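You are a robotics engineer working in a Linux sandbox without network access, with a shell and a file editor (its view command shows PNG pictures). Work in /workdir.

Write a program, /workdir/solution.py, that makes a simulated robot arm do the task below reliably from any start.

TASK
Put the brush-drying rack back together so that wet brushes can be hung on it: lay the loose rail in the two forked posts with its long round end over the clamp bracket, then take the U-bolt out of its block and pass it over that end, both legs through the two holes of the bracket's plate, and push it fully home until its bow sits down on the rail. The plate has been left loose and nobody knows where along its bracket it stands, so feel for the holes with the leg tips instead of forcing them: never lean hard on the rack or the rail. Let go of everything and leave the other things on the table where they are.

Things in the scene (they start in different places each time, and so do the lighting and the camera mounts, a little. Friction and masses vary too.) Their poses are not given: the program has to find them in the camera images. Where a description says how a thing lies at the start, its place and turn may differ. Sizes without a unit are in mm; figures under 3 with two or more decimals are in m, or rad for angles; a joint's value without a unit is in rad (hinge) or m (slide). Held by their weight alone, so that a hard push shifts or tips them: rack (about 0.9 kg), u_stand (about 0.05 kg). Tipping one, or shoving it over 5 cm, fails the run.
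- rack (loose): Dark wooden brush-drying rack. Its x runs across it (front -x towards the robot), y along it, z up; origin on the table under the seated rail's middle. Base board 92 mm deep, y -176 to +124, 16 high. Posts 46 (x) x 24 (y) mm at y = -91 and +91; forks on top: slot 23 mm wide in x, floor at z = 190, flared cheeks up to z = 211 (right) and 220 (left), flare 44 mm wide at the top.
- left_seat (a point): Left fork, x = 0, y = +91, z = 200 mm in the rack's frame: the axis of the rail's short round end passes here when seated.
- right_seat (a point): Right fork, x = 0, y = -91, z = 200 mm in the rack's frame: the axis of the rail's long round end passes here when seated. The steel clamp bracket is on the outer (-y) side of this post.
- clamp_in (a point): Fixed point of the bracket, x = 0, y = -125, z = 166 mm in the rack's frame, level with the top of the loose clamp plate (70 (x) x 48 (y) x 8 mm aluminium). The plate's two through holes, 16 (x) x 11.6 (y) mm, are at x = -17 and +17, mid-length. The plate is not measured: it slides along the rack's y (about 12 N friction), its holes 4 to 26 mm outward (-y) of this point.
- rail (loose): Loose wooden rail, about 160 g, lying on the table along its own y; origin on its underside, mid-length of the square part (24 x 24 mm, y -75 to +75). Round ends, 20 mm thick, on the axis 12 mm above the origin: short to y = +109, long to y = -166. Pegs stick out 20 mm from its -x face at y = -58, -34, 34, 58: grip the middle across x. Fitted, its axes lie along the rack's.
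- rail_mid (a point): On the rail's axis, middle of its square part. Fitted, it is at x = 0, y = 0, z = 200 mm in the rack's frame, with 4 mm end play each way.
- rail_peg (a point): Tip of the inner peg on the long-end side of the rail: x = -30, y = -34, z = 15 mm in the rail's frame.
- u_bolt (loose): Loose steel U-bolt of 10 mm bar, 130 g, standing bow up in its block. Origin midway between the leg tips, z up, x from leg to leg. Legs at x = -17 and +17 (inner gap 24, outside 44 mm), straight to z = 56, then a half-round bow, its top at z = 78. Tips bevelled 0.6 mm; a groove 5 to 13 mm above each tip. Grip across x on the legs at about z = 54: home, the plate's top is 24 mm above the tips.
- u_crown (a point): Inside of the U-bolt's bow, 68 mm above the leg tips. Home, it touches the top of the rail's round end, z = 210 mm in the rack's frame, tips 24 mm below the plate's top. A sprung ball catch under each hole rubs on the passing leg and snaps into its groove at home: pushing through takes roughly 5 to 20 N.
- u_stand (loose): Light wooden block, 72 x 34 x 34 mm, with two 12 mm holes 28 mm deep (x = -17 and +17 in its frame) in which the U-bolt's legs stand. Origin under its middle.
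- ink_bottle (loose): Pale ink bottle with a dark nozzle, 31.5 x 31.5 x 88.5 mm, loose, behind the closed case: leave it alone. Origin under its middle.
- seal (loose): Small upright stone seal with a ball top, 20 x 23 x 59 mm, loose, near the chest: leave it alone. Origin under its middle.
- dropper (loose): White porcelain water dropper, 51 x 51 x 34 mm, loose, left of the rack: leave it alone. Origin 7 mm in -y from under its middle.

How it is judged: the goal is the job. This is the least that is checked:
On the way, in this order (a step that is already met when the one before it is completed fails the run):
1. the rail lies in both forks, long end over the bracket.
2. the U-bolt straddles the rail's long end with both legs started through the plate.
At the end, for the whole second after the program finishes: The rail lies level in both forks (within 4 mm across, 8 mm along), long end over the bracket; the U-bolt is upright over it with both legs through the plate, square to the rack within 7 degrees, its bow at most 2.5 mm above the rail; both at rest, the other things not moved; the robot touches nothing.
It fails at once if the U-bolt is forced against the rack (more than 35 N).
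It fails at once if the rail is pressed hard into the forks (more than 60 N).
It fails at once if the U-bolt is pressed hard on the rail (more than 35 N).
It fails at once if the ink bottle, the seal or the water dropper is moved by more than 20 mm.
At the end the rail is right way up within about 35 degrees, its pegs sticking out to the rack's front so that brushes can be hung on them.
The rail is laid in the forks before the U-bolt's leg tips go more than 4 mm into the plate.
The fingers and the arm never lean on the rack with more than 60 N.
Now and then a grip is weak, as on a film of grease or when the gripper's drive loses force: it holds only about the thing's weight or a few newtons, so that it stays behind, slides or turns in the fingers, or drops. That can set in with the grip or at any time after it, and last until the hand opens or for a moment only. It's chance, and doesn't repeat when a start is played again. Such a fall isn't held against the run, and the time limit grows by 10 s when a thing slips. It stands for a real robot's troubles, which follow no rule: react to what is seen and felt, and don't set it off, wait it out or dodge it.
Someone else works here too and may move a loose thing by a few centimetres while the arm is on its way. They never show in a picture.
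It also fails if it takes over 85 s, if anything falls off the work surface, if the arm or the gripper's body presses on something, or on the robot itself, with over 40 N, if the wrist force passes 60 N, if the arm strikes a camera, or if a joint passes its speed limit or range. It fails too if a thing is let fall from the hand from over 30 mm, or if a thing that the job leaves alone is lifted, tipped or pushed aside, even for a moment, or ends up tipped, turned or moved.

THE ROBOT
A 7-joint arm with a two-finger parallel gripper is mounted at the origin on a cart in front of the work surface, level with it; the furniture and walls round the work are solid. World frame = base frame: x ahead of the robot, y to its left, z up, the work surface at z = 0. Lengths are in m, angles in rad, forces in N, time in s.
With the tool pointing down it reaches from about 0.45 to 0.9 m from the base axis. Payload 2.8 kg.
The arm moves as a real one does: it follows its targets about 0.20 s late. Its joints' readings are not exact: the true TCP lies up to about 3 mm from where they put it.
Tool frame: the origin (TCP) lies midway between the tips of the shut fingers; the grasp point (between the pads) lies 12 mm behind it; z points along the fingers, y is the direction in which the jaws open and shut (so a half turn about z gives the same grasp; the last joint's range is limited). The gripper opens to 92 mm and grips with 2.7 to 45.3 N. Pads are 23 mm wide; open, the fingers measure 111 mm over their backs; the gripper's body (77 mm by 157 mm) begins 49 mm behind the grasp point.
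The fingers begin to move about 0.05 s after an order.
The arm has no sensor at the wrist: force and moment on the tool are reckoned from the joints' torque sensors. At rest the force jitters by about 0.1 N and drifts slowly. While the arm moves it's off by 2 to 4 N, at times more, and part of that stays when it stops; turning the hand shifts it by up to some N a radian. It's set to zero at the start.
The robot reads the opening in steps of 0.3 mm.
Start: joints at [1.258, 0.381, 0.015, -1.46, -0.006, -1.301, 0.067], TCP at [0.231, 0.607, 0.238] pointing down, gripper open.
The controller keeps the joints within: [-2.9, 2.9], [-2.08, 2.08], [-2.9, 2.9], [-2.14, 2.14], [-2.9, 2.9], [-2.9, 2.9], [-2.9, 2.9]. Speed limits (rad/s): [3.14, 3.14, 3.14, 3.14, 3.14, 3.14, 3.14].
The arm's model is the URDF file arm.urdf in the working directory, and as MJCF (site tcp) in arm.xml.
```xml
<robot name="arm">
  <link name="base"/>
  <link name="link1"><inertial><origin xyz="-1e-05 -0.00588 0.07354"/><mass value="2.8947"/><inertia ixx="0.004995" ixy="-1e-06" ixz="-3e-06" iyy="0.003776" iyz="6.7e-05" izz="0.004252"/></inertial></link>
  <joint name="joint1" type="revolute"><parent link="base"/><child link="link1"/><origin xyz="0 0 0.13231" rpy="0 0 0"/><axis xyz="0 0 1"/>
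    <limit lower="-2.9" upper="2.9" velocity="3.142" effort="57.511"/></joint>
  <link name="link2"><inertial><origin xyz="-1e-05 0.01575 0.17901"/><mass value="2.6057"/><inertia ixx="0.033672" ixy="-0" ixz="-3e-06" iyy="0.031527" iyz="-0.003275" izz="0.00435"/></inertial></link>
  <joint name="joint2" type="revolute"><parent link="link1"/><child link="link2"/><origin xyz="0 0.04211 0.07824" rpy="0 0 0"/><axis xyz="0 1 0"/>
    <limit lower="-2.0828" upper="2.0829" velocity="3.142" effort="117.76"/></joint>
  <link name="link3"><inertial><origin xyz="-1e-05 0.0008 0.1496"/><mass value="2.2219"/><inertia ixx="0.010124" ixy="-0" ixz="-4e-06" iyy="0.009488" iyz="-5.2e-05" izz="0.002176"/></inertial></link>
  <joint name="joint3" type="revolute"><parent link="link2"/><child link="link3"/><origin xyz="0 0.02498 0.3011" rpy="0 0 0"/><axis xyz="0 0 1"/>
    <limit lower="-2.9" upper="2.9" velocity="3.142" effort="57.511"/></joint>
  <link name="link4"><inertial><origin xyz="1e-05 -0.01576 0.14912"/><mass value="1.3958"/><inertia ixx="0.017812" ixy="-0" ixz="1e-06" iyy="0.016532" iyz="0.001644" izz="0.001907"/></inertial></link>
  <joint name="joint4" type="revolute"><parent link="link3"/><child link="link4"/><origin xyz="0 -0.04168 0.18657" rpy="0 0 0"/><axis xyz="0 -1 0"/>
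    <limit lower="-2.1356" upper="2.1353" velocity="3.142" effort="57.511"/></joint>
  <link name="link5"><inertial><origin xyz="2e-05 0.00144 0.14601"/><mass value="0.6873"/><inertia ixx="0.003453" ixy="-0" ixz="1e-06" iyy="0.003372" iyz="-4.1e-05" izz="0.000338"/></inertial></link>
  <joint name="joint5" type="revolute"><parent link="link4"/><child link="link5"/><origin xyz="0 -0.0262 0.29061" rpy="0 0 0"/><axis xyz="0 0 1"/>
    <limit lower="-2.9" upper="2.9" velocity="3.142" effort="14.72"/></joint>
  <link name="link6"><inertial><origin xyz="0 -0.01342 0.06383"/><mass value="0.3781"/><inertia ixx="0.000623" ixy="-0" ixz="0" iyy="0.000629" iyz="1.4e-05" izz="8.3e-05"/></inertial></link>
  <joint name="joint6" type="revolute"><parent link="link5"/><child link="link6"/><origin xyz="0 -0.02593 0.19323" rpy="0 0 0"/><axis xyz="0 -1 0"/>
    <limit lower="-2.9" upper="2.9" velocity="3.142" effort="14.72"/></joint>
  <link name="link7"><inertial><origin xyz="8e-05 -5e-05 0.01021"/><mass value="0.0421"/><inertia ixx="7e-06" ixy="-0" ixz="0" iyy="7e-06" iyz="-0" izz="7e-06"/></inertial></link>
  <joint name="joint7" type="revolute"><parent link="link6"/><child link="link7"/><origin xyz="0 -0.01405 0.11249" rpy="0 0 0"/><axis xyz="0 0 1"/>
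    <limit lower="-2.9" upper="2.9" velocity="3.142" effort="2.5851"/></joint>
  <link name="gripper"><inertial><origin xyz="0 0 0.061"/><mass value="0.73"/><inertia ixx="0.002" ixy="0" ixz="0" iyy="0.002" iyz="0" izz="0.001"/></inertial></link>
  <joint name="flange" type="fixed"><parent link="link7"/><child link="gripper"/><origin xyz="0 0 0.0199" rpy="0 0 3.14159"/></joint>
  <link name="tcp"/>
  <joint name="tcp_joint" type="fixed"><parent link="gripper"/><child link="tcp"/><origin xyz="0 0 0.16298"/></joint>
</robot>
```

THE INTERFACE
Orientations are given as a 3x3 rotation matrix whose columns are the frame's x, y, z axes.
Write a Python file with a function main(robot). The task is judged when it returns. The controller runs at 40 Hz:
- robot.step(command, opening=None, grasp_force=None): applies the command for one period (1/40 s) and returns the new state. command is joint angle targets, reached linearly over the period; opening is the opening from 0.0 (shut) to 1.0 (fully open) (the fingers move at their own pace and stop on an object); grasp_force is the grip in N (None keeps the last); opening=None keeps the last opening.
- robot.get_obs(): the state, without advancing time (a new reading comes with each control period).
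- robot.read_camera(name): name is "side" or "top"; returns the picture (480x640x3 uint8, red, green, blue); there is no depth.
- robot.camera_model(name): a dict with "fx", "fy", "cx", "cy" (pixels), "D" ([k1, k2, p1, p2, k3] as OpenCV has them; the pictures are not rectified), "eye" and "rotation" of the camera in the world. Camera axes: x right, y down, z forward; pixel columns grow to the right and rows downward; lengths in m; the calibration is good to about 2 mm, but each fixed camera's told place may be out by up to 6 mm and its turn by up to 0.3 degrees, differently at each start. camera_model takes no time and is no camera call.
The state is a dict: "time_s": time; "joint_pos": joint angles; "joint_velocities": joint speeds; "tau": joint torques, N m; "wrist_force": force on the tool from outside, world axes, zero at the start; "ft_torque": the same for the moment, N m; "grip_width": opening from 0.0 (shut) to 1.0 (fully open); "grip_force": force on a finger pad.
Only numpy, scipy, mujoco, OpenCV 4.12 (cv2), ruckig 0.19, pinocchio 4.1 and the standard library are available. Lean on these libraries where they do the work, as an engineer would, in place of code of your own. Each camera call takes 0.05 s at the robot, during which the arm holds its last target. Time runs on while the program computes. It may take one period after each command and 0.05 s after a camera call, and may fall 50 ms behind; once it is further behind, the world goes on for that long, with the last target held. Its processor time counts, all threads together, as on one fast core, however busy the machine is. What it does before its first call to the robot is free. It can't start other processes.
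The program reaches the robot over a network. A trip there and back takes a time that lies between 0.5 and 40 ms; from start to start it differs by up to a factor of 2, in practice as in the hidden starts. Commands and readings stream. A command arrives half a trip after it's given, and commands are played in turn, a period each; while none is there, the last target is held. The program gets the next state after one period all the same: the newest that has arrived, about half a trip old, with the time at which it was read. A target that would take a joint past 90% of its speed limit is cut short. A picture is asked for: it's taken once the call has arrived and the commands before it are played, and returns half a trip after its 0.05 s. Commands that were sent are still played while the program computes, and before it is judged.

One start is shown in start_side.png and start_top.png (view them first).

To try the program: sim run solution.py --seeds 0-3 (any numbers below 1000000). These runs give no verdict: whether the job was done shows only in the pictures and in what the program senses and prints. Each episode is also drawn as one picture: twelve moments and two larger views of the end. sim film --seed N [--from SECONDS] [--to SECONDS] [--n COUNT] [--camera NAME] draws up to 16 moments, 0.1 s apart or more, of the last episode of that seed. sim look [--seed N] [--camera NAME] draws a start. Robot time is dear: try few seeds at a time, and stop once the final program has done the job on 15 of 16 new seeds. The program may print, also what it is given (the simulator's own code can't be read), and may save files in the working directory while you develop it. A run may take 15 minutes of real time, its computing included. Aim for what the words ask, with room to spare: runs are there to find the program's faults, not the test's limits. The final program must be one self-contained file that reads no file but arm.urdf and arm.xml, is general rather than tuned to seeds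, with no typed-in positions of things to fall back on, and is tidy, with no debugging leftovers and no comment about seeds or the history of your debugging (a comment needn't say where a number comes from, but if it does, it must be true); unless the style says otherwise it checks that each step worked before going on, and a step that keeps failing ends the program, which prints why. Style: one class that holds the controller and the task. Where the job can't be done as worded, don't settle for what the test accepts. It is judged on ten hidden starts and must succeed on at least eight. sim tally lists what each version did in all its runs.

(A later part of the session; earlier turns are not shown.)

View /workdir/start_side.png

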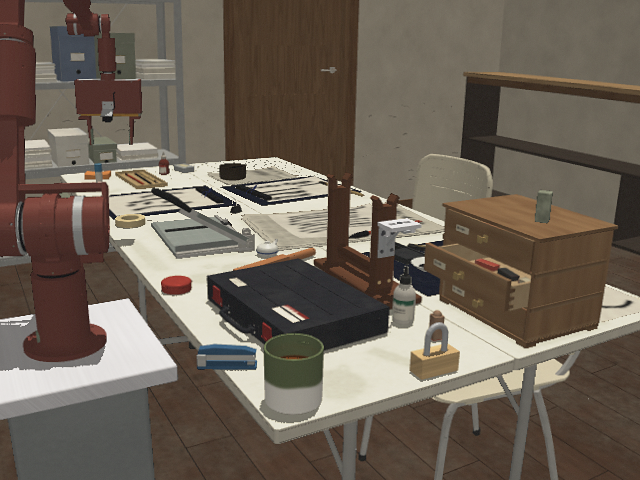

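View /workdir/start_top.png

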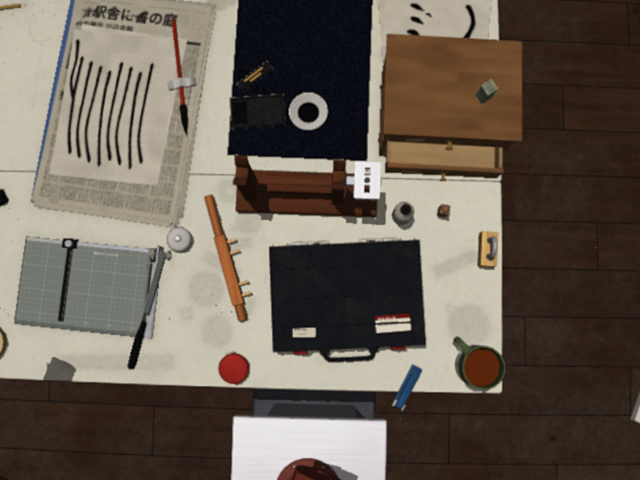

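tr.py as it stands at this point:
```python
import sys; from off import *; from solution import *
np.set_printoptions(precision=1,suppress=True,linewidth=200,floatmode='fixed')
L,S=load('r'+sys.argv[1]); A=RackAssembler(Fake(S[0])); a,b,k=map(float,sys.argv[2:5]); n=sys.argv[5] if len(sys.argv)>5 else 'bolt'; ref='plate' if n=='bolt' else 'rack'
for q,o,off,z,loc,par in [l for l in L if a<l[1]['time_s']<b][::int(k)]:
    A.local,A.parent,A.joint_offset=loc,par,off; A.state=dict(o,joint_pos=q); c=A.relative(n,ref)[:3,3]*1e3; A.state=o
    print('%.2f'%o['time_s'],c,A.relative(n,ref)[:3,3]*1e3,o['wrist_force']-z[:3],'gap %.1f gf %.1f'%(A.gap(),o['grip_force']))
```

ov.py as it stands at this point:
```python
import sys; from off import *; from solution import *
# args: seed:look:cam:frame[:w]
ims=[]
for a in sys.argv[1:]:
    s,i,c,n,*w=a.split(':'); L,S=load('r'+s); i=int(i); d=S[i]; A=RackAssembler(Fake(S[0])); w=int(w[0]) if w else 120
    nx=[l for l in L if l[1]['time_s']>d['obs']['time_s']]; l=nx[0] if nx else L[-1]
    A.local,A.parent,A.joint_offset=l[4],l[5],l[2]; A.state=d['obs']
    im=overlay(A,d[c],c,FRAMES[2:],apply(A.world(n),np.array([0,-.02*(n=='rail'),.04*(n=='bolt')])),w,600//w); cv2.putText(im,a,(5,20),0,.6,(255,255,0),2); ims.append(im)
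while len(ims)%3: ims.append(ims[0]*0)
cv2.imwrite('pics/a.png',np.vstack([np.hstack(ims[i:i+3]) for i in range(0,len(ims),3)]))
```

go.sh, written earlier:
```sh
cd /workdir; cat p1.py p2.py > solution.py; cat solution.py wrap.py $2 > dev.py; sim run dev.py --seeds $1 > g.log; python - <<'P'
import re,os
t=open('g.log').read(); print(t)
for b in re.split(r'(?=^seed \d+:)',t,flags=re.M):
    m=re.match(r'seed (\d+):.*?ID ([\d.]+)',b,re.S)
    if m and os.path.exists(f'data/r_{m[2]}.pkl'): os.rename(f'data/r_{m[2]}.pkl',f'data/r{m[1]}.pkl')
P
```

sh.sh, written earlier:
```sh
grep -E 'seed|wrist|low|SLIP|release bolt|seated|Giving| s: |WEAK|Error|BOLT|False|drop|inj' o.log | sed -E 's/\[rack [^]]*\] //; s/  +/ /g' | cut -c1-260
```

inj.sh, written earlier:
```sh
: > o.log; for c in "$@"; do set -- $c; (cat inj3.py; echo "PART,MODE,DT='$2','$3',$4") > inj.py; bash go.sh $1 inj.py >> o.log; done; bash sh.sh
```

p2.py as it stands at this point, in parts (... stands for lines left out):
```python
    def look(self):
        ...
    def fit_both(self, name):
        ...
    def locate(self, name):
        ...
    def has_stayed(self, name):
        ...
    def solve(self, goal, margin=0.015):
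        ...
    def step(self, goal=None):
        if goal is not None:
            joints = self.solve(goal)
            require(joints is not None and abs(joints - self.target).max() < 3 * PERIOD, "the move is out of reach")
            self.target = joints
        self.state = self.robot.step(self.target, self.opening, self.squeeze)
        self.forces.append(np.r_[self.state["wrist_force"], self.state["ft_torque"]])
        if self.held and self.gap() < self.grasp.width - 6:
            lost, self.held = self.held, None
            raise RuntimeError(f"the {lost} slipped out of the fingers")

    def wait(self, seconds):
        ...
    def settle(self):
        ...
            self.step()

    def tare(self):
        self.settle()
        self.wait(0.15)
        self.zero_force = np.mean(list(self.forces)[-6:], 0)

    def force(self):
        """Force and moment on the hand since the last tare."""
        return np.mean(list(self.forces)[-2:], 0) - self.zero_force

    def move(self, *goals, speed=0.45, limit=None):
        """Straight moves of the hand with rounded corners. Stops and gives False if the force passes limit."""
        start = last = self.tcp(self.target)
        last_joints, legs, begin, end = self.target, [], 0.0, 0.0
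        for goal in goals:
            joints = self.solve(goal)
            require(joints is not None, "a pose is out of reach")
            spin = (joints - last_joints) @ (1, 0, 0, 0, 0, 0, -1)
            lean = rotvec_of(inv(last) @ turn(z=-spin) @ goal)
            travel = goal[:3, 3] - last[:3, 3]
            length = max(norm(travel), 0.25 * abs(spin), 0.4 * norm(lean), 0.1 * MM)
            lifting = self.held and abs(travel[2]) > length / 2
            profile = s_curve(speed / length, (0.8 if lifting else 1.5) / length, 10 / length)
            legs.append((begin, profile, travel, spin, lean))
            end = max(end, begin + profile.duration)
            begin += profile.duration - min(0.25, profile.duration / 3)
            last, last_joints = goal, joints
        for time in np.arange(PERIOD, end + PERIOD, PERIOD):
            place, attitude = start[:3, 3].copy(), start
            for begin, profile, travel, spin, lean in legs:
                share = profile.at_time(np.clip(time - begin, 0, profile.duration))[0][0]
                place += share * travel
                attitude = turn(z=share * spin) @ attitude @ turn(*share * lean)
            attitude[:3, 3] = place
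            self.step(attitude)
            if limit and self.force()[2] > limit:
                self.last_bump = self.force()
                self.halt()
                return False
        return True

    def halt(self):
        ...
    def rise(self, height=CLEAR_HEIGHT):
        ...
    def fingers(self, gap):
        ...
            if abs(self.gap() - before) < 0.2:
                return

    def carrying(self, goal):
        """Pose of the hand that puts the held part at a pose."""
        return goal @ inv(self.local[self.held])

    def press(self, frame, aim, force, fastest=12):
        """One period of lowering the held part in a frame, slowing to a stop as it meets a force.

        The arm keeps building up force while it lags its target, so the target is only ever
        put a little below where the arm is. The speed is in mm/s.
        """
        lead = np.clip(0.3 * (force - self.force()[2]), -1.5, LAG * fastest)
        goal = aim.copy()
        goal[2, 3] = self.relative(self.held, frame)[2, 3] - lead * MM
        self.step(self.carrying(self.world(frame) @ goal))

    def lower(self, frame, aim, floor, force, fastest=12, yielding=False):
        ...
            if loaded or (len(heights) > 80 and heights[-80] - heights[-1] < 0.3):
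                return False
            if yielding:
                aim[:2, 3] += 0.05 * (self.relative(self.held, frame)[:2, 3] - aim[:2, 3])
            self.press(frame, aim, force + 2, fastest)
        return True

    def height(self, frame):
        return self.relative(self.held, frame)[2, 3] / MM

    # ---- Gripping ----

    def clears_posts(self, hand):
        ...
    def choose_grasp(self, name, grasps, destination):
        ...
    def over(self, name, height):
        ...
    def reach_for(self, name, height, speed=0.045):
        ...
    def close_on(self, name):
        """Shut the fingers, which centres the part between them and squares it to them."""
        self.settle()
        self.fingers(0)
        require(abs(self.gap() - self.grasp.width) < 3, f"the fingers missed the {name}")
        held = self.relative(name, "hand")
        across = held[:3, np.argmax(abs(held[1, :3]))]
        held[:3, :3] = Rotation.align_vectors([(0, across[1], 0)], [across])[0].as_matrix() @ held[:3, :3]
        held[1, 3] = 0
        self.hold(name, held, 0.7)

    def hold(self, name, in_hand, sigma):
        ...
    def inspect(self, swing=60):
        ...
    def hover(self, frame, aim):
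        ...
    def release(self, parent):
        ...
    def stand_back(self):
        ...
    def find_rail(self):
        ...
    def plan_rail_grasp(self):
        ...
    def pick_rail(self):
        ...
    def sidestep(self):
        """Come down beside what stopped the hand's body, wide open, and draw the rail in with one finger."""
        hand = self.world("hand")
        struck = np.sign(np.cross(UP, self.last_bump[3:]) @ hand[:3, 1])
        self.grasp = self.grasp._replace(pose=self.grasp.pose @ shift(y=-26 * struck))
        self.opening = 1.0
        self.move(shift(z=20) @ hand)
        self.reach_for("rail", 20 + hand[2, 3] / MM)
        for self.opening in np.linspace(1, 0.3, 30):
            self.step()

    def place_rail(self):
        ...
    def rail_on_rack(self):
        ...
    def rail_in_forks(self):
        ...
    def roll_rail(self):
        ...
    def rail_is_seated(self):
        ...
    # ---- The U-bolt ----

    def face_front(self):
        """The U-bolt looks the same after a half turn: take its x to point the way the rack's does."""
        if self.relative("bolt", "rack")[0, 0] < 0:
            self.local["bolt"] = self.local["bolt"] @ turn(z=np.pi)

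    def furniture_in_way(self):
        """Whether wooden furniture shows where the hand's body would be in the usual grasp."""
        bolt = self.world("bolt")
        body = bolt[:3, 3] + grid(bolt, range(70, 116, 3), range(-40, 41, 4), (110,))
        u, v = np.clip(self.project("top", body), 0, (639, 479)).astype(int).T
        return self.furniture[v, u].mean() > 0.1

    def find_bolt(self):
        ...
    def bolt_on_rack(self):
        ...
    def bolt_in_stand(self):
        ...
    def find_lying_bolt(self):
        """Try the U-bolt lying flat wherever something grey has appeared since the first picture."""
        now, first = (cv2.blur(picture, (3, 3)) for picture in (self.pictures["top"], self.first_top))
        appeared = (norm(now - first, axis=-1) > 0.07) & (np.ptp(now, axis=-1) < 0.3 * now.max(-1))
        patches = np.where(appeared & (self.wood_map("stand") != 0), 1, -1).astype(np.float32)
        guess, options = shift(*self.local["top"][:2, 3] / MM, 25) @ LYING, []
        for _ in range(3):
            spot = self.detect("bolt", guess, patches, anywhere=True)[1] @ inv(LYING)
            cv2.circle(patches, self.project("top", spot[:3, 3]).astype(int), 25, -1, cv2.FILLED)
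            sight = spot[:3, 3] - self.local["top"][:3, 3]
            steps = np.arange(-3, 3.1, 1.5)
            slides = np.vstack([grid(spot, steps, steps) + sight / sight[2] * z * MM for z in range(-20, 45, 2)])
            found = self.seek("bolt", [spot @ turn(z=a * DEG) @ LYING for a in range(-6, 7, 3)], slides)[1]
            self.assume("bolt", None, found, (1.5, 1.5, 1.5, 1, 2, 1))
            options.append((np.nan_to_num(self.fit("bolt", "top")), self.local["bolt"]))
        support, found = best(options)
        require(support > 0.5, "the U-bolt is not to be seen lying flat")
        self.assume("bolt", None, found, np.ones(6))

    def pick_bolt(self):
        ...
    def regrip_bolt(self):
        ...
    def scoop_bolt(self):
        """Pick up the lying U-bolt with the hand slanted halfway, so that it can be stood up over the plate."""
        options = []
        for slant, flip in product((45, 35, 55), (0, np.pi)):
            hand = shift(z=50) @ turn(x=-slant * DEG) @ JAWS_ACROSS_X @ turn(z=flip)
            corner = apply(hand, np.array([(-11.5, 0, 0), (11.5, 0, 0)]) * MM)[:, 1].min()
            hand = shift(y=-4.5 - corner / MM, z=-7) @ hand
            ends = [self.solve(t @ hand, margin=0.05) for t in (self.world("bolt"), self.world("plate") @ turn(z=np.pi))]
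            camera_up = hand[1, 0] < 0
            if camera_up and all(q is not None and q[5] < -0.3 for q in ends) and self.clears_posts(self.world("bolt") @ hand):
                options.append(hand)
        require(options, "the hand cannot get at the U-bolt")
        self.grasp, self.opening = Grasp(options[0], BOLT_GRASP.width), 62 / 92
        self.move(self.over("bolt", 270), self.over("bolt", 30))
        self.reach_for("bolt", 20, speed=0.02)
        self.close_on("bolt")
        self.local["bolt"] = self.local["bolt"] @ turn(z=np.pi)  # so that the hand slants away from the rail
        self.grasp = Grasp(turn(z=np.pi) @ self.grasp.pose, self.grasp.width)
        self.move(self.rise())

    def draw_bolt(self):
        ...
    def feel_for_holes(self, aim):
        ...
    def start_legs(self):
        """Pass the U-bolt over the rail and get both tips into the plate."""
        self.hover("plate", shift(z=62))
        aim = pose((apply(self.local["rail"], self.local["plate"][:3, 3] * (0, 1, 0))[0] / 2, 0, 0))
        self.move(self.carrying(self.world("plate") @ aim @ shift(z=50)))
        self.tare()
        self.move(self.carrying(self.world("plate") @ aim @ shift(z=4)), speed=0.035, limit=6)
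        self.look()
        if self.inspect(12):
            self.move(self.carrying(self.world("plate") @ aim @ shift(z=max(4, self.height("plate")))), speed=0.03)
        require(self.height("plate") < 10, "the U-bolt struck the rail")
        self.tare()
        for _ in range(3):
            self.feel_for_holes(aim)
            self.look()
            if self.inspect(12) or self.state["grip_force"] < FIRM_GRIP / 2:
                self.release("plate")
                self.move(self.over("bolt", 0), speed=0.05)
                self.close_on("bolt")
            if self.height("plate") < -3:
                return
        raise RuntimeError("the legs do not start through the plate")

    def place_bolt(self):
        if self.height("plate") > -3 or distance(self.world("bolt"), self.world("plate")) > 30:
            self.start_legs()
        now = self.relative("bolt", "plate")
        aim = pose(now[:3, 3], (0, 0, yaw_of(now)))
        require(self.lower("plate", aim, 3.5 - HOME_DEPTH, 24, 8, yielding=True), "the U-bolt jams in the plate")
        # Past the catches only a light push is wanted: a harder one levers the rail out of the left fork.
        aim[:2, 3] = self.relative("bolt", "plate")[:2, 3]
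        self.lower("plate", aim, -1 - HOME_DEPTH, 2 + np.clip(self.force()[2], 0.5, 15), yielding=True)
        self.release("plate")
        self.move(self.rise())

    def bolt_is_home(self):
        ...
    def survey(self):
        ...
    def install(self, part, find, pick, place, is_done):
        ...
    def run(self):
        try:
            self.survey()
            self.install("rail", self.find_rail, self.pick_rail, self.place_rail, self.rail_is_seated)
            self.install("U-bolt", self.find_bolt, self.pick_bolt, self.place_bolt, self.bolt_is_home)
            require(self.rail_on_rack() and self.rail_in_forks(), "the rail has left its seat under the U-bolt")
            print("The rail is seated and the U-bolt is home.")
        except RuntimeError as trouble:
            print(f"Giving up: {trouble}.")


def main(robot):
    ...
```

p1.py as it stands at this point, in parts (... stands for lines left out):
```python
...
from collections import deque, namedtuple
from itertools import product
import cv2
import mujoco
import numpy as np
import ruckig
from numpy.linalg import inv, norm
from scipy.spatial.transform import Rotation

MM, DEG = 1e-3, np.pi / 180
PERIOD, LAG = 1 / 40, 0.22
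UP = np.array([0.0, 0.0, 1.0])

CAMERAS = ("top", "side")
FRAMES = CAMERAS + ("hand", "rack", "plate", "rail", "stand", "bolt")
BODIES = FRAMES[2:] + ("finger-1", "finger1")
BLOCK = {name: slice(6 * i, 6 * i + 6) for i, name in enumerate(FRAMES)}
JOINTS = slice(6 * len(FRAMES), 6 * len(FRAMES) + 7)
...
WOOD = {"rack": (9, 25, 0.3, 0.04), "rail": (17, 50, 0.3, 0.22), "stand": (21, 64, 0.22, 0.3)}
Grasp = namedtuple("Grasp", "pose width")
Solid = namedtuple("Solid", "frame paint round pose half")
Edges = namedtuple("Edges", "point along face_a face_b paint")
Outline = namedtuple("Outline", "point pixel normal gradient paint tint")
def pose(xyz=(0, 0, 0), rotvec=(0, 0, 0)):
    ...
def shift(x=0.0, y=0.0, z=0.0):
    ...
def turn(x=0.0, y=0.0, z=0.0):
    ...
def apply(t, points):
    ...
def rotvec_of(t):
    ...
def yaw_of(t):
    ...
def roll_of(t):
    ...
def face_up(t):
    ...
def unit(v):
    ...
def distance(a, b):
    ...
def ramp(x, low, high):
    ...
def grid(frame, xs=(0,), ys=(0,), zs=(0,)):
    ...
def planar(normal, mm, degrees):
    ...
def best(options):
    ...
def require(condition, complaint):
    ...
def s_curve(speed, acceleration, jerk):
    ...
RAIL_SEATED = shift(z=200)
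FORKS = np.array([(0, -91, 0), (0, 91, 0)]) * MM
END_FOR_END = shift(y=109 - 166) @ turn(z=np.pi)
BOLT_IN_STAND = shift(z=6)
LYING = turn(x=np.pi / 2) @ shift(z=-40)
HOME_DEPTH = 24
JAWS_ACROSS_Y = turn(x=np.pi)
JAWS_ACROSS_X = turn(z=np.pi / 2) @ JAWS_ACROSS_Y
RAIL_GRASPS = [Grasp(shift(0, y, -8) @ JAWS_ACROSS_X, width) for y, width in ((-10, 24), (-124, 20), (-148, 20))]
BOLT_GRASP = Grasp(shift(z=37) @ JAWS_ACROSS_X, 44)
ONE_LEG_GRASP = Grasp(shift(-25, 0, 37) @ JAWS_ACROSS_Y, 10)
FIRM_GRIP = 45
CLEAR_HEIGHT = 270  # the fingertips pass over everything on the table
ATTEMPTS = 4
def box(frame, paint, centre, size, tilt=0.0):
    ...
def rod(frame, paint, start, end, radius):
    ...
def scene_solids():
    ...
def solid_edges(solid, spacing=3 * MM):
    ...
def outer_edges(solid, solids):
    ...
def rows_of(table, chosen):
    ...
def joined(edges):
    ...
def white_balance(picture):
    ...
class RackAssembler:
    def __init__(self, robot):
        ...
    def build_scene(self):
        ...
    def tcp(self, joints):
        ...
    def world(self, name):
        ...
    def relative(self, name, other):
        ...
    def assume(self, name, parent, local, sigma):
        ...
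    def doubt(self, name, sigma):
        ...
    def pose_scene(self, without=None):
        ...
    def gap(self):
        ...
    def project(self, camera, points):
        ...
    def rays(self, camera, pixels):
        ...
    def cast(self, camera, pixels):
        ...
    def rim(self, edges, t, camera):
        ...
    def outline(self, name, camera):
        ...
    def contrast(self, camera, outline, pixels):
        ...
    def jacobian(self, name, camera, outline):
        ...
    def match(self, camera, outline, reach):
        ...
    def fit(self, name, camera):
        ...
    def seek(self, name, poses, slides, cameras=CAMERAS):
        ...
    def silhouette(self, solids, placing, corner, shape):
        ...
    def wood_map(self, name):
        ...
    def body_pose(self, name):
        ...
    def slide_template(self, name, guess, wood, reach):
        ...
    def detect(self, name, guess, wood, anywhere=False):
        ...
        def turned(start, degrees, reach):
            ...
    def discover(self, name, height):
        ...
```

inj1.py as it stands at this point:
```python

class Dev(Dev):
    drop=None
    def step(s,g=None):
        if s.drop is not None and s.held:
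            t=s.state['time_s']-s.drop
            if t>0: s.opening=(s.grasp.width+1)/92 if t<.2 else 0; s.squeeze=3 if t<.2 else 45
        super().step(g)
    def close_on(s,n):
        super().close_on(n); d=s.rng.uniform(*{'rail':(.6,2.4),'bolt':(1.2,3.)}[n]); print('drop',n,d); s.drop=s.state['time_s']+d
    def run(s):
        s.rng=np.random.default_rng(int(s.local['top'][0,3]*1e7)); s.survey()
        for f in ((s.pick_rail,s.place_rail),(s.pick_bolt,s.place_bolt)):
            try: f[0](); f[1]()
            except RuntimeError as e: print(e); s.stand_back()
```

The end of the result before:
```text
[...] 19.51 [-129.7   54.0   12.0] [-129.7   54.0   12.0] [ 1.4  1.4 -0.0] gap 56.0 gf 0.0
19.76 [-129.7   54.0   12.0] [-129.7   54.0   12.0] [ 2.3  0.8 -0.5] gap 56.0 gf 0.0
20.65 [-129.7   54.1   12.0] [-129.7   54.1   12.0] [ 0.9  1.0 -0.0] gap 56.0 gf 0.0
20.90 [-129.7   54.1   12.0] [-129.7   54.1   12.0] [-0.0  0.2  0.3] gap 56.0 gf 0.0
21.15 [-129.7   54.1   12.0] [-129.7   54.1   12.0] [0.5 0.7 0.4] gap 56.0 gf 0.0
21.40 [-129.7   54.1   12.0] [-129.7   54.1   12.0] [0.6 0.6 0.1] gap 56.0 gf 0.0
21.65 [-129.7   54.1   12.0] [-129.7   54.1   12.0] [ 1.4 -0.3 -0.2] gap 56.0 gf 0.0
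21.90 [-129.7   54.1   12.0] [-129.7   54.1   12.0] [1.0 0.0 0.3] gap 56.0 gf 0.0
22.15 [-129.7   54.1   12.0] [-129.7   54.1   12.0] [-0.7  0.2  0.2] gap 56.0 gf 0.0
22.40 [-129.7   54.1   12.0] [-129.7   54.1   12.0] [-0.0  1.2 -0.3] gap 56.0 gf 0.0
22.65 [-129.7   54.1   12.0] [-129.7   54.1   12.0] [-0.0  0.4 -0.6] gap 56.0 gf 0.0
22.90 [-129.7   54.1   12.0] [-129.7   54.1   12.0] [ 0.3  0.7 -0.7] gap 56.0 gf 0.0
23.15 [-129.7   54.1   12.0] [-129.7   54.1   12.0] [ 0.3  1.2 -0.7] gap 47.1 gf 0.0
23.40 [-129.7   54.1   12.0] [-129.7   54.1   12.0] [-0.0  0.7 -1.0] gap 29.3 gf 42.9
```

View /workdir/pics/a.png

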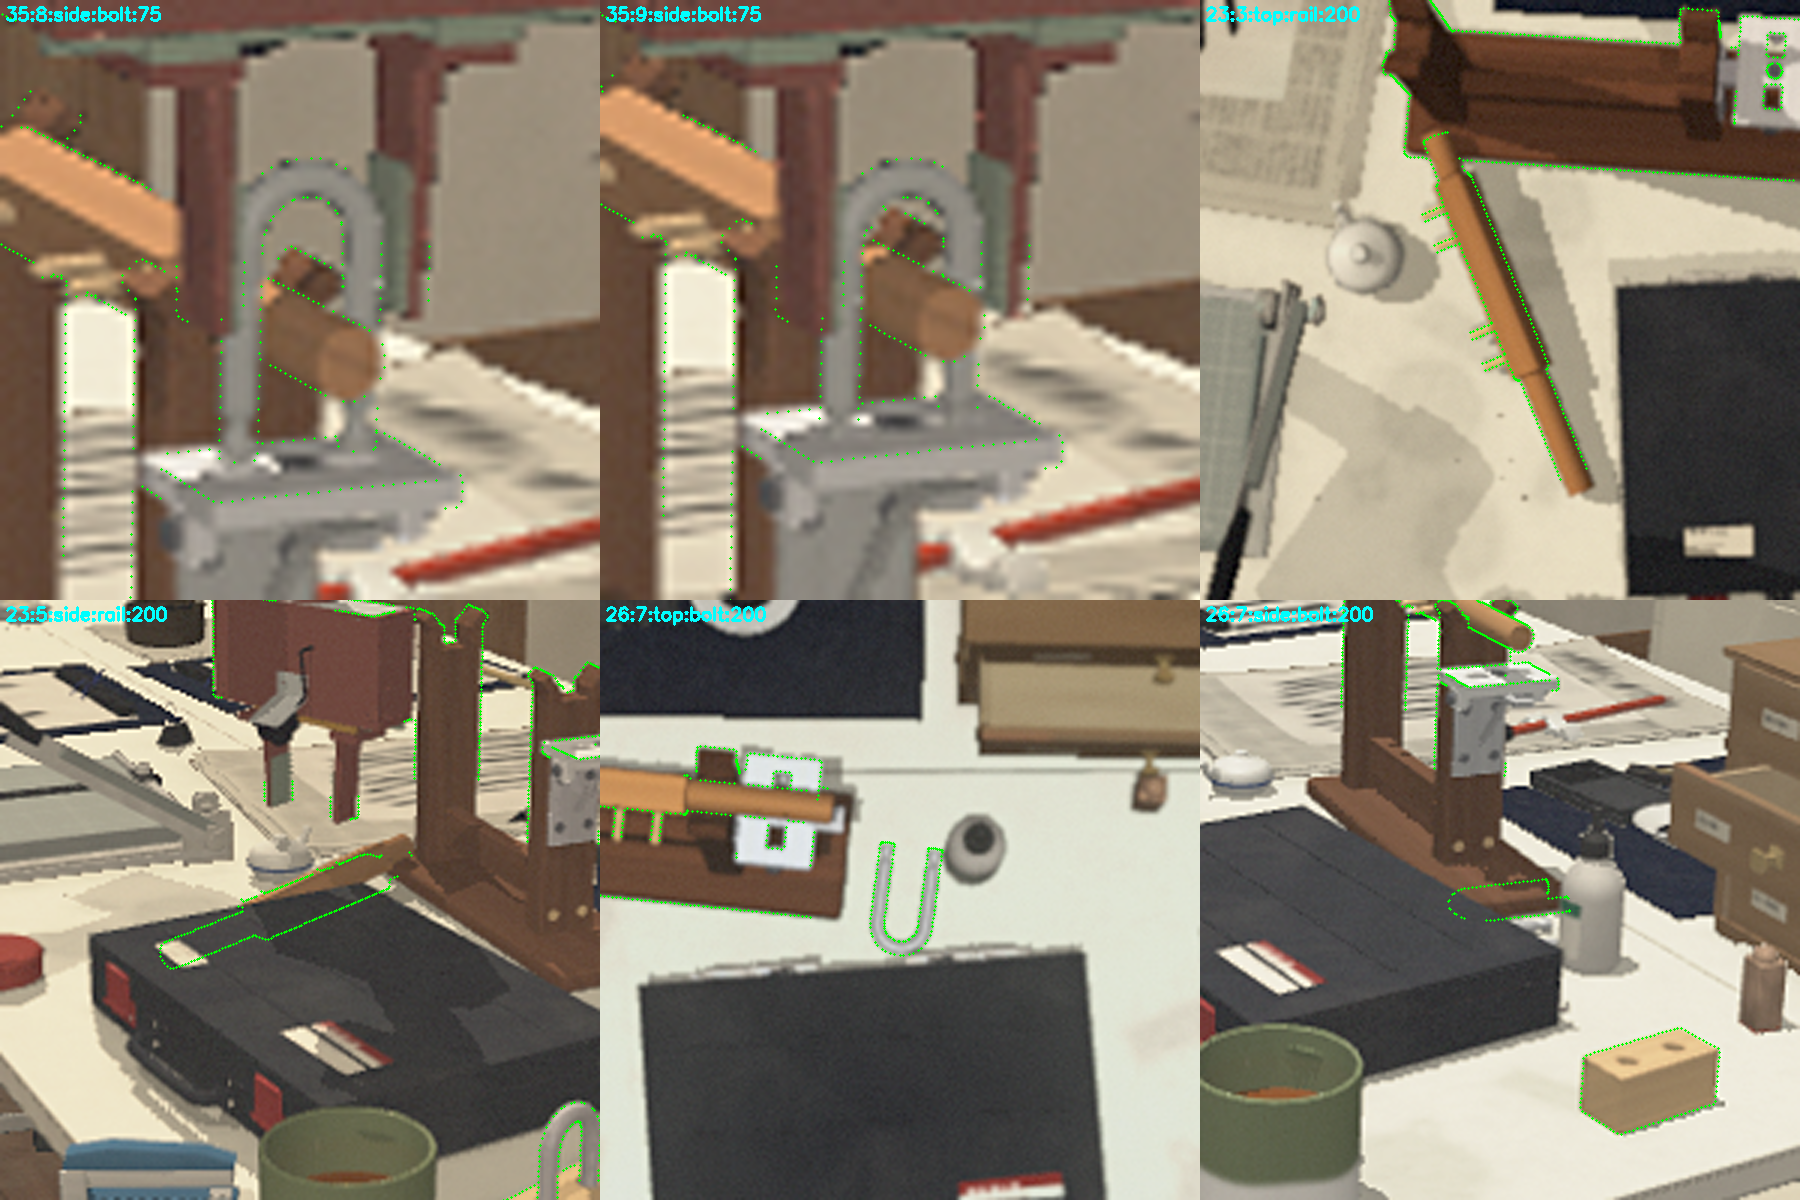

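```bash
cd /workdir; python - <<'E'
s=open('p2.py').read()
a=s.index('    def press('); b=s.index('    def height(')
s=s[:a]+'''    def press(self, frame, aim, force, extra=0.0):
        """One period of lowering the held part in a frame, slowing to a stop as it meets a force.

        The arm is soft and builds up force while it lags its target, so the target is only put
        a little below where the arm is, plus some extra mm for a harder push.
        """
        lead = np.clip(0.3 * (force - self.force()[2]), -1.5, 1.8) + extra
        goal = aim.copy()
        goal[2, 3] = (self.height(frame) - lead) * MM
        self.step(self.carrying(self.world(frame) @ goal))

    def lower(self, frame, aim, floor, force, yielding=False):
        """Lower the held part to a height in mm (gives True) or until a force stops it (gives False)."""
        aim, heights, extra = aim.copy(), deque(maxlen=12), 0.0
        while self.height(frame) > floor:
            if self.force(readings=4)[2] > force or extra > 8:
                return False
            heights.append(self.height(frame))
            stalled = len(heights) == heights.maxlen and heights[0] - heights[-1] < 0.6
            extra = max(0, extra + (0.06 if stalled else -0.5 * abs(np.diff(heights)[-1:].sum())))
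            if yielding:
                aim[:2, 3] += 0.05 * (self.relative(self.held, frame)[:2, 3] - aim[:2, 3])
            self.press(frame, aim, force + 2, extra)
        return True

'''+s[b:]
s=s.replace('''        aim, heights, extra = aim.copy(), deque(maxlen=12), 0.0''','''        aim, heights, extra = aim.copy(), deque([self.height(frame)], maxlen=12), 0.0''').replace("-0.5 * abs(np.diff(heights)[-1:].sum())","(heights[-1] - heights[-2]) / 2")
s=s.replace("def force(self):","def force(self, readings=2):").replace("list(self.forces)[-2:]","list(self.forces)[-readings:]")
s=s.replace("require(abs(self.gap() - self.grasp.width) < 3,","require(-3 < self.gap() - self.grasp.width < 11,")
s=s.replace('''                self.release("plate")
                self.move(self.over("bolt", 0), speed=0.05)''','''                self.release("plate")
                self.look()
                require(self.bolt_on_rack(), "the U-bolt was lost while taking a fresh grip")
                self.move(self.over("bolt", 0), speed=0.05)''')
s=s.replace('''require(self.lower("plate", aim, 3.5 - HOME_DEPTH, 24, 8, yielding=True), "the U-bolt jams in the plate")''','''self.lower("plate", aim, 3.5 - HOME_DEPTH, 23, yielding=True)''')
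s=s.replace('''            slides = np.vstack([grid(spot, steps, steps) + sight / sight[2] * z * MM for z in range(-20, 45, 2)])''','''            on_table = np.median(self.first_seen(self.first_top, spot[:3, 3] + grid(spot, steps, steps))) > 0.4
            heights = (5,) if on_table else range(5, 70, 2)
            slides = np.vstack([grid(spot, steps, steps) + sight / sight[2] * (z * MM - spot[2, 3]) for z in heights])''')
s=s.replace('''        u, v = np.clip(self.project("top", body), 0, (639, 479)).astype(int).T
        return self.furniture[v, u].mean() > 0.1''','''        return self.first_seen(self.furniture, body).mean() > 0.1''')
s=s.replace('''    def furniture_in_way''','''    def first_seen(self, picture, points):
        """What a map made from the first top picture shows at some points of the world."""
        u, v = np.clip(self.project("top", points), 0, (639, 479)).astype(int).T
        return picture[v, u]

    def furniture_in_way''')
s=s.replace('''        options = []
        for slant, flip''','''        bolt, options = self.world("bolt"), []
        if bolt[2, 3] < 40 * MM:
            ground = self.first_seen(self.first_top, bolt[:3, 3] + grid(bolt, range(-84, 85, 4), zs=range(40, 180, 4)))
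            bare = (ground.max(1) > 0.25) & (np.ptp(ground, axis=1) < 0.35 * ground.max(1))
            require(bare.all(), "the U-bolt lies too close to other things to be picked up")
        for slant, flip''')
s=s.replace('''            require(self.rail_on_rack() and self.rail_in_forks(), "the rail has left its seat under the U-bolt")''','''            require(self.rail_on_rack() and self.rail_in_forks() and abs(roll_of(self.local["rail"])) < 33,
                    "the rail has shifted under the U-bolt")''')
open('p2.py','w').write(s)
E
cat > inj4.py <<'E'

class Dev(Dev):
    a=False
    def rail_is_seated(s):
        if not s.a:
            s.a=True
            for r in ROLLS: s.local['rail']=RAIL_SEATED@turn(y=r*DEG); s.roll_rail()
        return super().rail_is_seated()
    def roll_rail(s): print('inj roll',s.state['time_s'],roll_of(s.local['rail'])); super().roll_rail()
    def feel_for_holes(s,aim):
        s.move(s.carrying(s.world('plate')@aim@shift(y=-7,z=4)),speed=.01); s.settle(); t=s.state['time_s']; r=s.lower('plate',aim@shift(y=-7),-20,23); print('inj push',t,s.state['time_s'],s.force()[:3]); s.wait(.4); print('inj',s.force()[:3])
        s.move(s.carrying(s.world('plate')@aim@shift(y=-7,z=4)),speed=.02); s.settle(); s.move(s.carrying(s.world('plate')@aim@shift(z=4)),speed=.01); s.settle(); super().feel_for_holes(aim)
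ROLLS=(-100,-134)
E
cat > inj5.py <<'E'

class Dev(Dev):
    a=False
    def start_legs(s):
        if not s.a:
            s.a=True; s.move(s.rise(170),s.carrying(shift(400,-60,85)@turn(z=-1.3)@turn(x=-.5))); s.settle(); s.fingers(60); s.fingers(0)
        super().start_legs()
E
bash inj.sh "35 bolt weak 6" "23 rail drop 2.2"; bash go.sh 36 inj4.py > o.log; bash go.sh 37 inj5.py >> o.log; bash sh.sh
```

```text
seed 35: ran (43.31 s, 4.22 s of it while the program computed)
 {'wrist_N': 5.32, 'joint_speed': 0.41}; upsets: ['rail was moved 22 mm at 2.2 s']
 3 t13.9 <rail 0.56> <rail 0.64> SLIP [ 0.1 -0.9 -4.9 1.5 0.1 -0.2]
 inj bolt weak 6 35.7
 9 t36.6 <bolt 0.46> <bolt 0.46> low-5:1@[-0.1 -5.1]
 release bolt [-0.6 -0.1 -6.4 0.1 0. 0. ] [-0.84 -0.06 -0.36]
 42.0 s: the move is out of reach
 42.0 s: the move is out of reach
 42.0 s: the move is out of reach
 42.0 s: the move is out of reach
 Giving up: the U-bolt could not be fitted in 4 attempts.
 11 t39.4 han/t57 <bolt 0.50> BOLT True [ -0.9 -0. -10.7 9.9 0.4 0.1]
 ID 0.37618 ('WEAK', (11.1, 19.6), (37.2, 2.7), (38.6, 2.7))
seed 23: ran (58.65 s, 6.24 s of it while the program computed)
 {'wrist_N': 3.31, 'joint_speed': 0.6}; upsets: ['rail was moved 27 mm at 2.3 s']
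 inj rail drop 2.2 11.6
 12.0 s: the rail slipped out of the fingers
 3 t15.1 <rail 0.46> <rail 0.51> rai/t56 rai/s22 RAIL False [ -3.7 -5.2 208.2 -0.6 -122.7 -0.9] [rail 0.83 d265] <rail 0.68>
 6 t27.1 <rail 0.57> <rail 0.61> SLIP [ 0.1 -0.4 8.5 3.6 -0. -0.3]
 12 t50.2 <bolt 0.50> <bolt 0.49> low-5:1@[ 0. -5.1]
 13 t52.4 <bolt 0.48> <bolt 0.48> low-20:1@[ -0.1 -20.7] low-25:0@[ -0.1 -22.9]
 release bolt [ -0.5 -0.1 -22.9 -0. -0. 0. ] [ 0.95 -1.48 2.66]
 The rail is seated and the U-bolt is home.
 14 t56.9 <bolt 0.50> BOLT True [ -2.1 -0. -21.8 2.7 -0.2 -0.1] <rail 0.64> <rail 0.67> RAIL True [ -0.8 0.8 200.3 -0.1 -17.6 0.1]
 ID 0.36451 ('WEAK', (11.7, 3.0), (13.3, 0.0), (14.9, 0.0))
seed 36: ran (83.58 s, 5.17 s of it while the program computed)
 {'wrist_N': 23.02, 'joint_speed': 0.56}
 inj roll 19.025 -100.0
 inj roll 26.25 -134.0
 inj roll 35.1083 103.92594484461404
 inj roll 43.0583 62.09539289831363
 inj push 67.3667 71.6917 [-4.44 -0.25 23.15]
 inj [-4.77 -0.36 23.7 ]
 10 t65.8 <bolt 0.50> <bolt 0.50> low-20:0@[-7.6 0.4] low-5:1@[ 0.1 -5.1]
 11 t77.2 <bolt 0.48> <bolt 0.47> low-20:1@[ -0.3 -20.6] low-25:0@[ -0.3 -22.9]
 release bolt [ -1.6 -0.3 -22.9 0. -0. -0. ] [0.71 0.04 2.65]
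 The rail is seated and the U-bolt is home.
 12 t81.7 pla/s51 <bolt 0.47> BOLT True [ -2.1 -0.1 -23. 0.1 -0.4 0. ] <rail 0.67> <rail 0.69> RAIL True [ -1.2 3.5 200.1 0.1 -7.6 -0. ]
seed 37: ran (42.53 s, 4.06 s of it while the program computed)
 {'wrist_N': 3.47, 'joint_speed': 0.62}
 28.2 s: the move is out of reach
 8 t33.7 <bolt 0.46> <bolt 0.46> low-5:1@[-0.1 -5. ]
 9 t36.1 <bolt 0.44> <bolt 0.44> low-20:1@[ -0.5 -20.6] low-25:0@[ -0.5 -22.7]
 release bolt [ -0.9 -0.5 -22.7 0. -0. -0. ] [-1.76 -1.29 2.66]
 The rail is seated and the U-bolt is home.
 10 t40.7 <bolt 0.50> BOLT True [ -2. -0. -22.7 0.1 -0.3 -0. ] <rail 0.65> <rail 0.67> RAIL True [ -2.4 0.3 200.5 -0.1 -13.6 -0.2]
```

```bash
cd /workdir; python - <<'E'
s=open('p2.py').read()
a=s.index('    def step('); b=s.index('        self.state = self.robot.step')
s=s[:a]+'''    def track(self, goal):
        """Send the hand to a pose close by, in one period unless a joint would go too fast."""
        joints = self.solve(goal)
        require(joints is not None and abs(joints - self.target).max() < 0.5, "the move is out of reach")
        periods = 1 + int(abs(joints - self.target).max() / (JOINT_SPEED * PERIOD))
        for target in np.linspace(self.target, joints, periods + 1)[1:]:
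            self.target = target
            self.step()

    def step(self):
'''+s[b:]
s=s.replace("self.step(attitude)","self.track(attitude)").replace("self.step(self.carrying","self.track(self.carrying")
s=s.replace('''        aim = pose(now[:3, 3], (0, 0, yaw_of(now)))
''','''        in_plate = apply(now, UP * (-4 * MM - now[2, 3]))
        aim = pose((*in_plate[:2], now[2, 3]), (0, 0, yaw_of(now)))
        if norm(rotvec_of(inv(aim) @ now)) > DEG:
            self.move(self.carrying(self.world("plate") @ aim), speed=0.05)
''')
s=s.replace('''        for self.opening in np.linspace(1, 0.3, 30):
''','''        for opening in np.linspace(1, 0.3, 30):
            self.opening = opening
''')
open('p2.py','w').write(s)
s=open('p1.py').read()
s=s.replace("PERIOD, LAG = 1 / 40, 0.22","PERIOD = 1 / 40\nJOINT_SPEED = 2.2")
open('p1.py','w').write(s)
E
sed -i 's/def step(s,g=None)/def step(s)/; s/super().step(g)/super().step()/' wrap.py inj1.py inj3.py
sed -i 's/s.move(s.rise(170),s.carrying(shift(400,-60,85)@turn(z=-1.3)@turn(x=-.5)))/s.move(s.rise(170),s.carrying(shift(410,-60,65)@turn(z=1.3)@turn(x=.5)))/' inj5.py
cat > inj6.py <<'E'

class Dev(Dev):
    a=False
    def reach_for(s,n,h,speed=.045):
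        if not s.a:
            s.a=True; s.move(s.over(n,30),speed=.05); s.settle(); j=s.world('hand')[:3,1]; j=j*np.sign(j[1]); s.last_bump=np.r_[0,0,8,np.cross(.07*j,8*UP)]; print('inj bump'); return False
        r=super().reach_for(n,h,speed); print('inj',n,r,(s.world('hand')-s.world(n))[:3,3]*1e3); return r
    def place_bolt(s):
        if s.a==1: s.a=2; s.local['rack']=s.local['rack']@shift(-18,25)@turn(z=.06)
        super().place_bolt()
    def place_rail(s):
        s.local['rack']=s.local['rack']@shift(20,-22); s.local['stand']=s.local['stand']@shift(-20,25); super().place_rail()
E
bash inj.sh "35 bolt weak 6" "33 bolt weak 9.3"; bash go.sh 37 inj5.py > o.log; bash go.sh 39 inj6.py >> o.log; bash sh.sh
```

```text
seed 35: ran (49.48 s, 3.64 s of it while the program computed)
 {'wrist_N': 12.98, 'joint_speed': 0.41}; upsets: ['rail was moved 22 mm at 2.3 s']
 inj bolt weak 6 33.1
 8 t34.0 <bolt 0.47> <bolt 0.47> low-5:1@[ 0. -5.1]
 release bolt [-0.3 -0.1 -6.4 0.2 0. 0. ] [ 0.41 -0.72 0.1 ]
 10 t36.8 han/t58 <bolt 0.51> BOLT True [-1. -0. -9.9 10.1 0.3 -0. ] low-20:1@[ -4.5 -20.6] low-25:0@[ -5.6 -23.5]
 release bolt [ 0.1 -5.6 -23.5 -0.1 0. -0.5] [ 0.52 -2.12 11.11]
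 Giving up: the rail has shifted under the U-bolt.
 11 t47.8 <bolt 0.43> BOLT True [ -2. -0. -23.7 1.7 -0.3 0.2] <rail 0.52> <rail 0.54> rai/t36 rai/s51 RAIL False [ -2.6 -3. 206.5 9.2 -1.4 -0.1]
 ID 0.37618 ('WEAK', (33.1, 2.6), (34.7, 2.7), (36.0, 2.7))
seed 33: ran (45.55 s, 3.48 s of it while the program computed)
 {'wrist_N': 3.72, 'joint_speed': 0.4}; upsets: ['rail was moved 18 mm at 4.2 s']
 inj bolt weak 9.3 39.5
 10 t37.0 han/t26 <bolt 0.42> <bolt 0.43> low-5:1@[-0.4 -5.2]
 11 t39.2 han/t33 <bolt 0.45> <bolt 0.45> low-20:1@[ -0.5 -20.6] low-25:0@[ -0.5 -23.1]
 release bolt [ -1. -0.5 -23.1 -0. 0. -0. ] [-0.03 0.72 2.74]
 The rail is seated and the U-bolt is home.
 12 t43.8 <bolt 0.47> BOLT True [ -1.3 0. -23.1 -0.3 -0.3 -0.3] <rail 0.60> <rail 0.64> RAIL True [ -2.4 0.1 200.2 -0. -9.7 -0.1]
 ID 0.38214 ('WEAK', (39.5, 2.6), (40.8, 2.7), (42.0, 2.7))
seed 37: ran (69.08 s, 7.04 s of it while the program computed)
 {'wrist_N': 3.71, 'joint_speed': 0.56}
 9.5 s: the rail slipped out of the fingers
 3 t12.6 <rail 0.50> <rail 0.51> rai/t43 rai/s18 RAIL False [ -3.5 -4.3 199.5 8.9 -5.2 -0.1] [rail 0.87 d225] <rail 0.71>
 42.6 s: the bolt slipped out of the fingers
 10 t45.9 <bolt 0.23> <bolt 0.25> BOLT False [ 0. 20. -4. -52. -0. 0.] [stand 0.87 d2] bol/t59 bol/s16 [bolt 0.85 d49] <bolt 0.86> [bolt 0.45 d265] <bolt 0.33> [bolt 0.40 d302] <bolt 0.40> bol/t19
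 12 t60.1 <bolt 0.39> <bolt 0.39> bol/t21 low-5:1@[-0. -5.1]
 13 t62.4 <bolt 0.37> <bolt 0.37> bol/t22 low-20:1@[ -0.2 -20.6] low-25:0@[ -0.1 -23.4]
 release bolt [ -0.8 -0.1 -23.4 0. -0. 0. ] [-0.59 -0.39 2.7 ]
 The rail is seated and the U-bolt is home.
 14 t66.9 <bolt 0.49> bol/t39 BOLT True [ -1.1 -0.1 -23. -1.2 -0.2 0. ] <rail 0.75> <rail 0.77> RAIL True [ -2.4 0.2 200.6 0. -6.9 -0.2]
 ID 0.38568 ('WEAK', (9.1, 19.0), (42.0, 0.0), (45.7, 0.0))
seed 39: ran (63.83 s, 5.04 s of it while the program computed)
 {'wrist_N': 3.93, 'joint_speed': 0.57}
 inj bump
 inj rail True [-18.06 -21.19 0.43]
 inj bolt True [-24.07 -6.37 43.14]
 34.2 s: the bolt slipped out of the fingers
 9 t38.3 <bolt 0.25> <bolt 0.25> BOLT False [ 0. 20. -4. -52. -0. 0.] [stand 0.74 d6]
 inj bolt True [-24.08 -6.97 43.15]
 14 t54.9 <bolt 0.42> <bolt 0.42> low-5:1@[-0.4 -5. ]
 15 t57.4 <bolt 0.39> <bolt 0.39> low-20:1@[ -1. -20.7] low-25:0@[ -1. -22.9]
 release bolt [ -1.3 -1. -22.9 -0. -0. 0. ] [-1.04 -1.8 2.53]
 The rail is seated and the U-bolt is home.
 16 t62.0 <bolt 0.45> BOLT True [ -2. -0. -23.3 0.3 -0. 0. ] <rail 0.68> <rail 0.71> RAIL True [ -2.9 -0.4 200.9 0. -10. -0.3]
 ID 0.37017 ('WEAK', (33.8, 39.4), (36.0, 0.0), (38.1, 0.0))
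```

```bash
cd /workdir; python tr.py 35 37 46.5 12; python ov.py 35:10:side:bolt:75 35:11:side:rail 37:14:side:rail
```

View /workdir/pics/a.png

```text
37.02 [-1.0 -0.0 -9.9] [-1.0 -0.0 -9.9] [ 0.1 -0.3  1.6] gap 60.8 gf 0.0
37.32 [-1.0 -0.0 -9.9] [-1.0 -0.0 -9.9] [-0.1 -0.4  1.6] gap 60.8 gf 0.0
37.62 [-1.0 -0.0 -9.9] [-1.0 -0.0 -9.9] [0.7 0.1 1.3] gap 60.8 gf 0.0
37.92 [-1.0 -0.0 -9.9] [-1.0 -0.0 -9.9] [-0.2 -0.8  1.0] gap 60.8 gf 0.0
38.22 [-1.0 -0.0 -9.9] [-1.0 -0.0 -9.9] [-0.5 -1.0  1.6] gap 60.8 gf 0.0
38.52 [-1.0 -0.0 -9.9] [-1.0 -0.0 -9.9] [-0.1 -0.9  0.6] gap 60.8 gf 0.0
38.82 [-1.0 -0.0 -9.9] [-1.0 -0.0 -9.9] [ 0.5 -0.5  1.6] gap 60.8 gf 0.0
39.12 [-1.0 -0.0 -9.9] [-1.0 -0.0 -9.9] [-0.2 -1.9  1.8] gap 60.8 gf 0.0
39.42 [ -1.0  -0.1 -10.2] [-0.1 -0.0 -9.9] [ 2.7 -0.6  2.9] gap 43.6 gf 44.4
39.72 [ -0.8  -0.2 -10.3] [-0.3 -0.7 -9.9] [ 3.6 -0.6  4.1] gap 43.6 gf 44.4
40.02 [ -0.6  -0.4 -10.2] [ -0.3  -0.2 -10.1] [ 3.5 -0.6  8.4] gap 43.6 gf 44.5
40.32 [ -0.4  -0.6 -10.2] [ -0.2  -0.4 -10.1] [ 2.5 -0.8  7.0] gap 43.6 gf 44.5
40.62 [ -0.2  -0.8 -10.1] [-0.0 -0.6 -9.9] [ 1.5 -0.2  4.2] gap 43.6 gf 44.5
40.92 [-0.1 -1.0 -9.9] [-0.1 -1.1 -9.6] [ 2.2 -1.0  2.8] gap 43.6 gf 44.3
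41.22 [ -0.1  -1.0 -11.6] [-0.1 -0.9 -9.9] [ 1.8 -0.8  6.2] gap 43.6 gf 44.5
41.52 [ -0.0  -1.0 -12.5] [  0.1  -0.8 -10.1] [ 1.5 -1.0  8.5] gap 43.6 gf 44.6
41.82 [  0.0  -0.8 -13.4] [  0.2  -0.6 -10.3] [ 0.5 -0.6  9.4] gap 43.6 gf 44.7
42.12 [  0.1  -0.7 -14.2] [  0.2  -0.4 -10.5] [ 0.4 -0.2 11.0] gap 43.6 gf 44.8
42.42 [  0.2  -0.5 -15.1] [  0.2  -0.3 -10.6] [ 0.9 -0.4 12.5] gap 43.6 gf 44.9
42.72 [  0.2  -0.4 -15.9] [  0.2  -0.1 -10.7] [ 1.1 -0.2 13.7] gap 43.6 gf 44.9
43.02 [  0.3  -0.8 -19.5] [ -0.6  -3.2 -17.2] [ 0.3 -2.2  3.1] gap 43.6 gf 44.2
43.32 [  0.2  -2.0 -20.0] [  0.2  -3.4 -18.1] [-0.9 -1.9  7.9] gap 43.6 gf 44.1
43.62 [  0.3  -2.7 -21.0] [  0.6  -4.1 -19.4] [-0.2 -2.3  6.2] gap 43.6 gf 44.2
43.92 [  0.4  -3.4 -21.9] [  0.4  -4.3 -20.1] [ 0.2 -2.6  7.9] gap 43.6 gf 44.4
44.22 [  0.4  -4.5 -21.8] [  0.4  -4.5 -20.7] [ 0.3 -2.2  9.3] gap 43.6 gf 44.4
44.52 [  0.4  -4.5 -22.4] [  0.4  -4.7 -20.9] [ 0.6 -1.5  8.8] gap 43.6 gf 44.4
44.82 [  0.4  -4.6 -23.1] [  0.3  -4.7 -21.1] [ 0.7 -1.6  9.2] gap 43.6 gf 44.4
45.12 [  0.3  -4.7 -24.2] [  0.2  -5.0 -22.0] [ 0.9 -2.1  9.7] gap 43.6 gf 44.5
45.42 [  0.3  -4.9 -24.6] [  0.2  -5.2 -22.4] [ 0.7 -1.9  9.9] gap 43.6 gf 44.5
45.72 [  0.3  -5.1 -25.7] [  0.2  -5.4 -22.8] [ 0.8 -2.0  9.9] gap 43.6 gf 44.5
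46.02 [  0.1  -5.6 -23.5] [  0.1  -5.6 -23.5] [ 0.6 -2.1 11.1] gap 43.6 gf 44.5
46.32 [  0.1  -5.6 -23.5] [  0.1  -5.6 -23.5] [-0.8 -0.4  1.7] gap 60.5 gf 0.0
```

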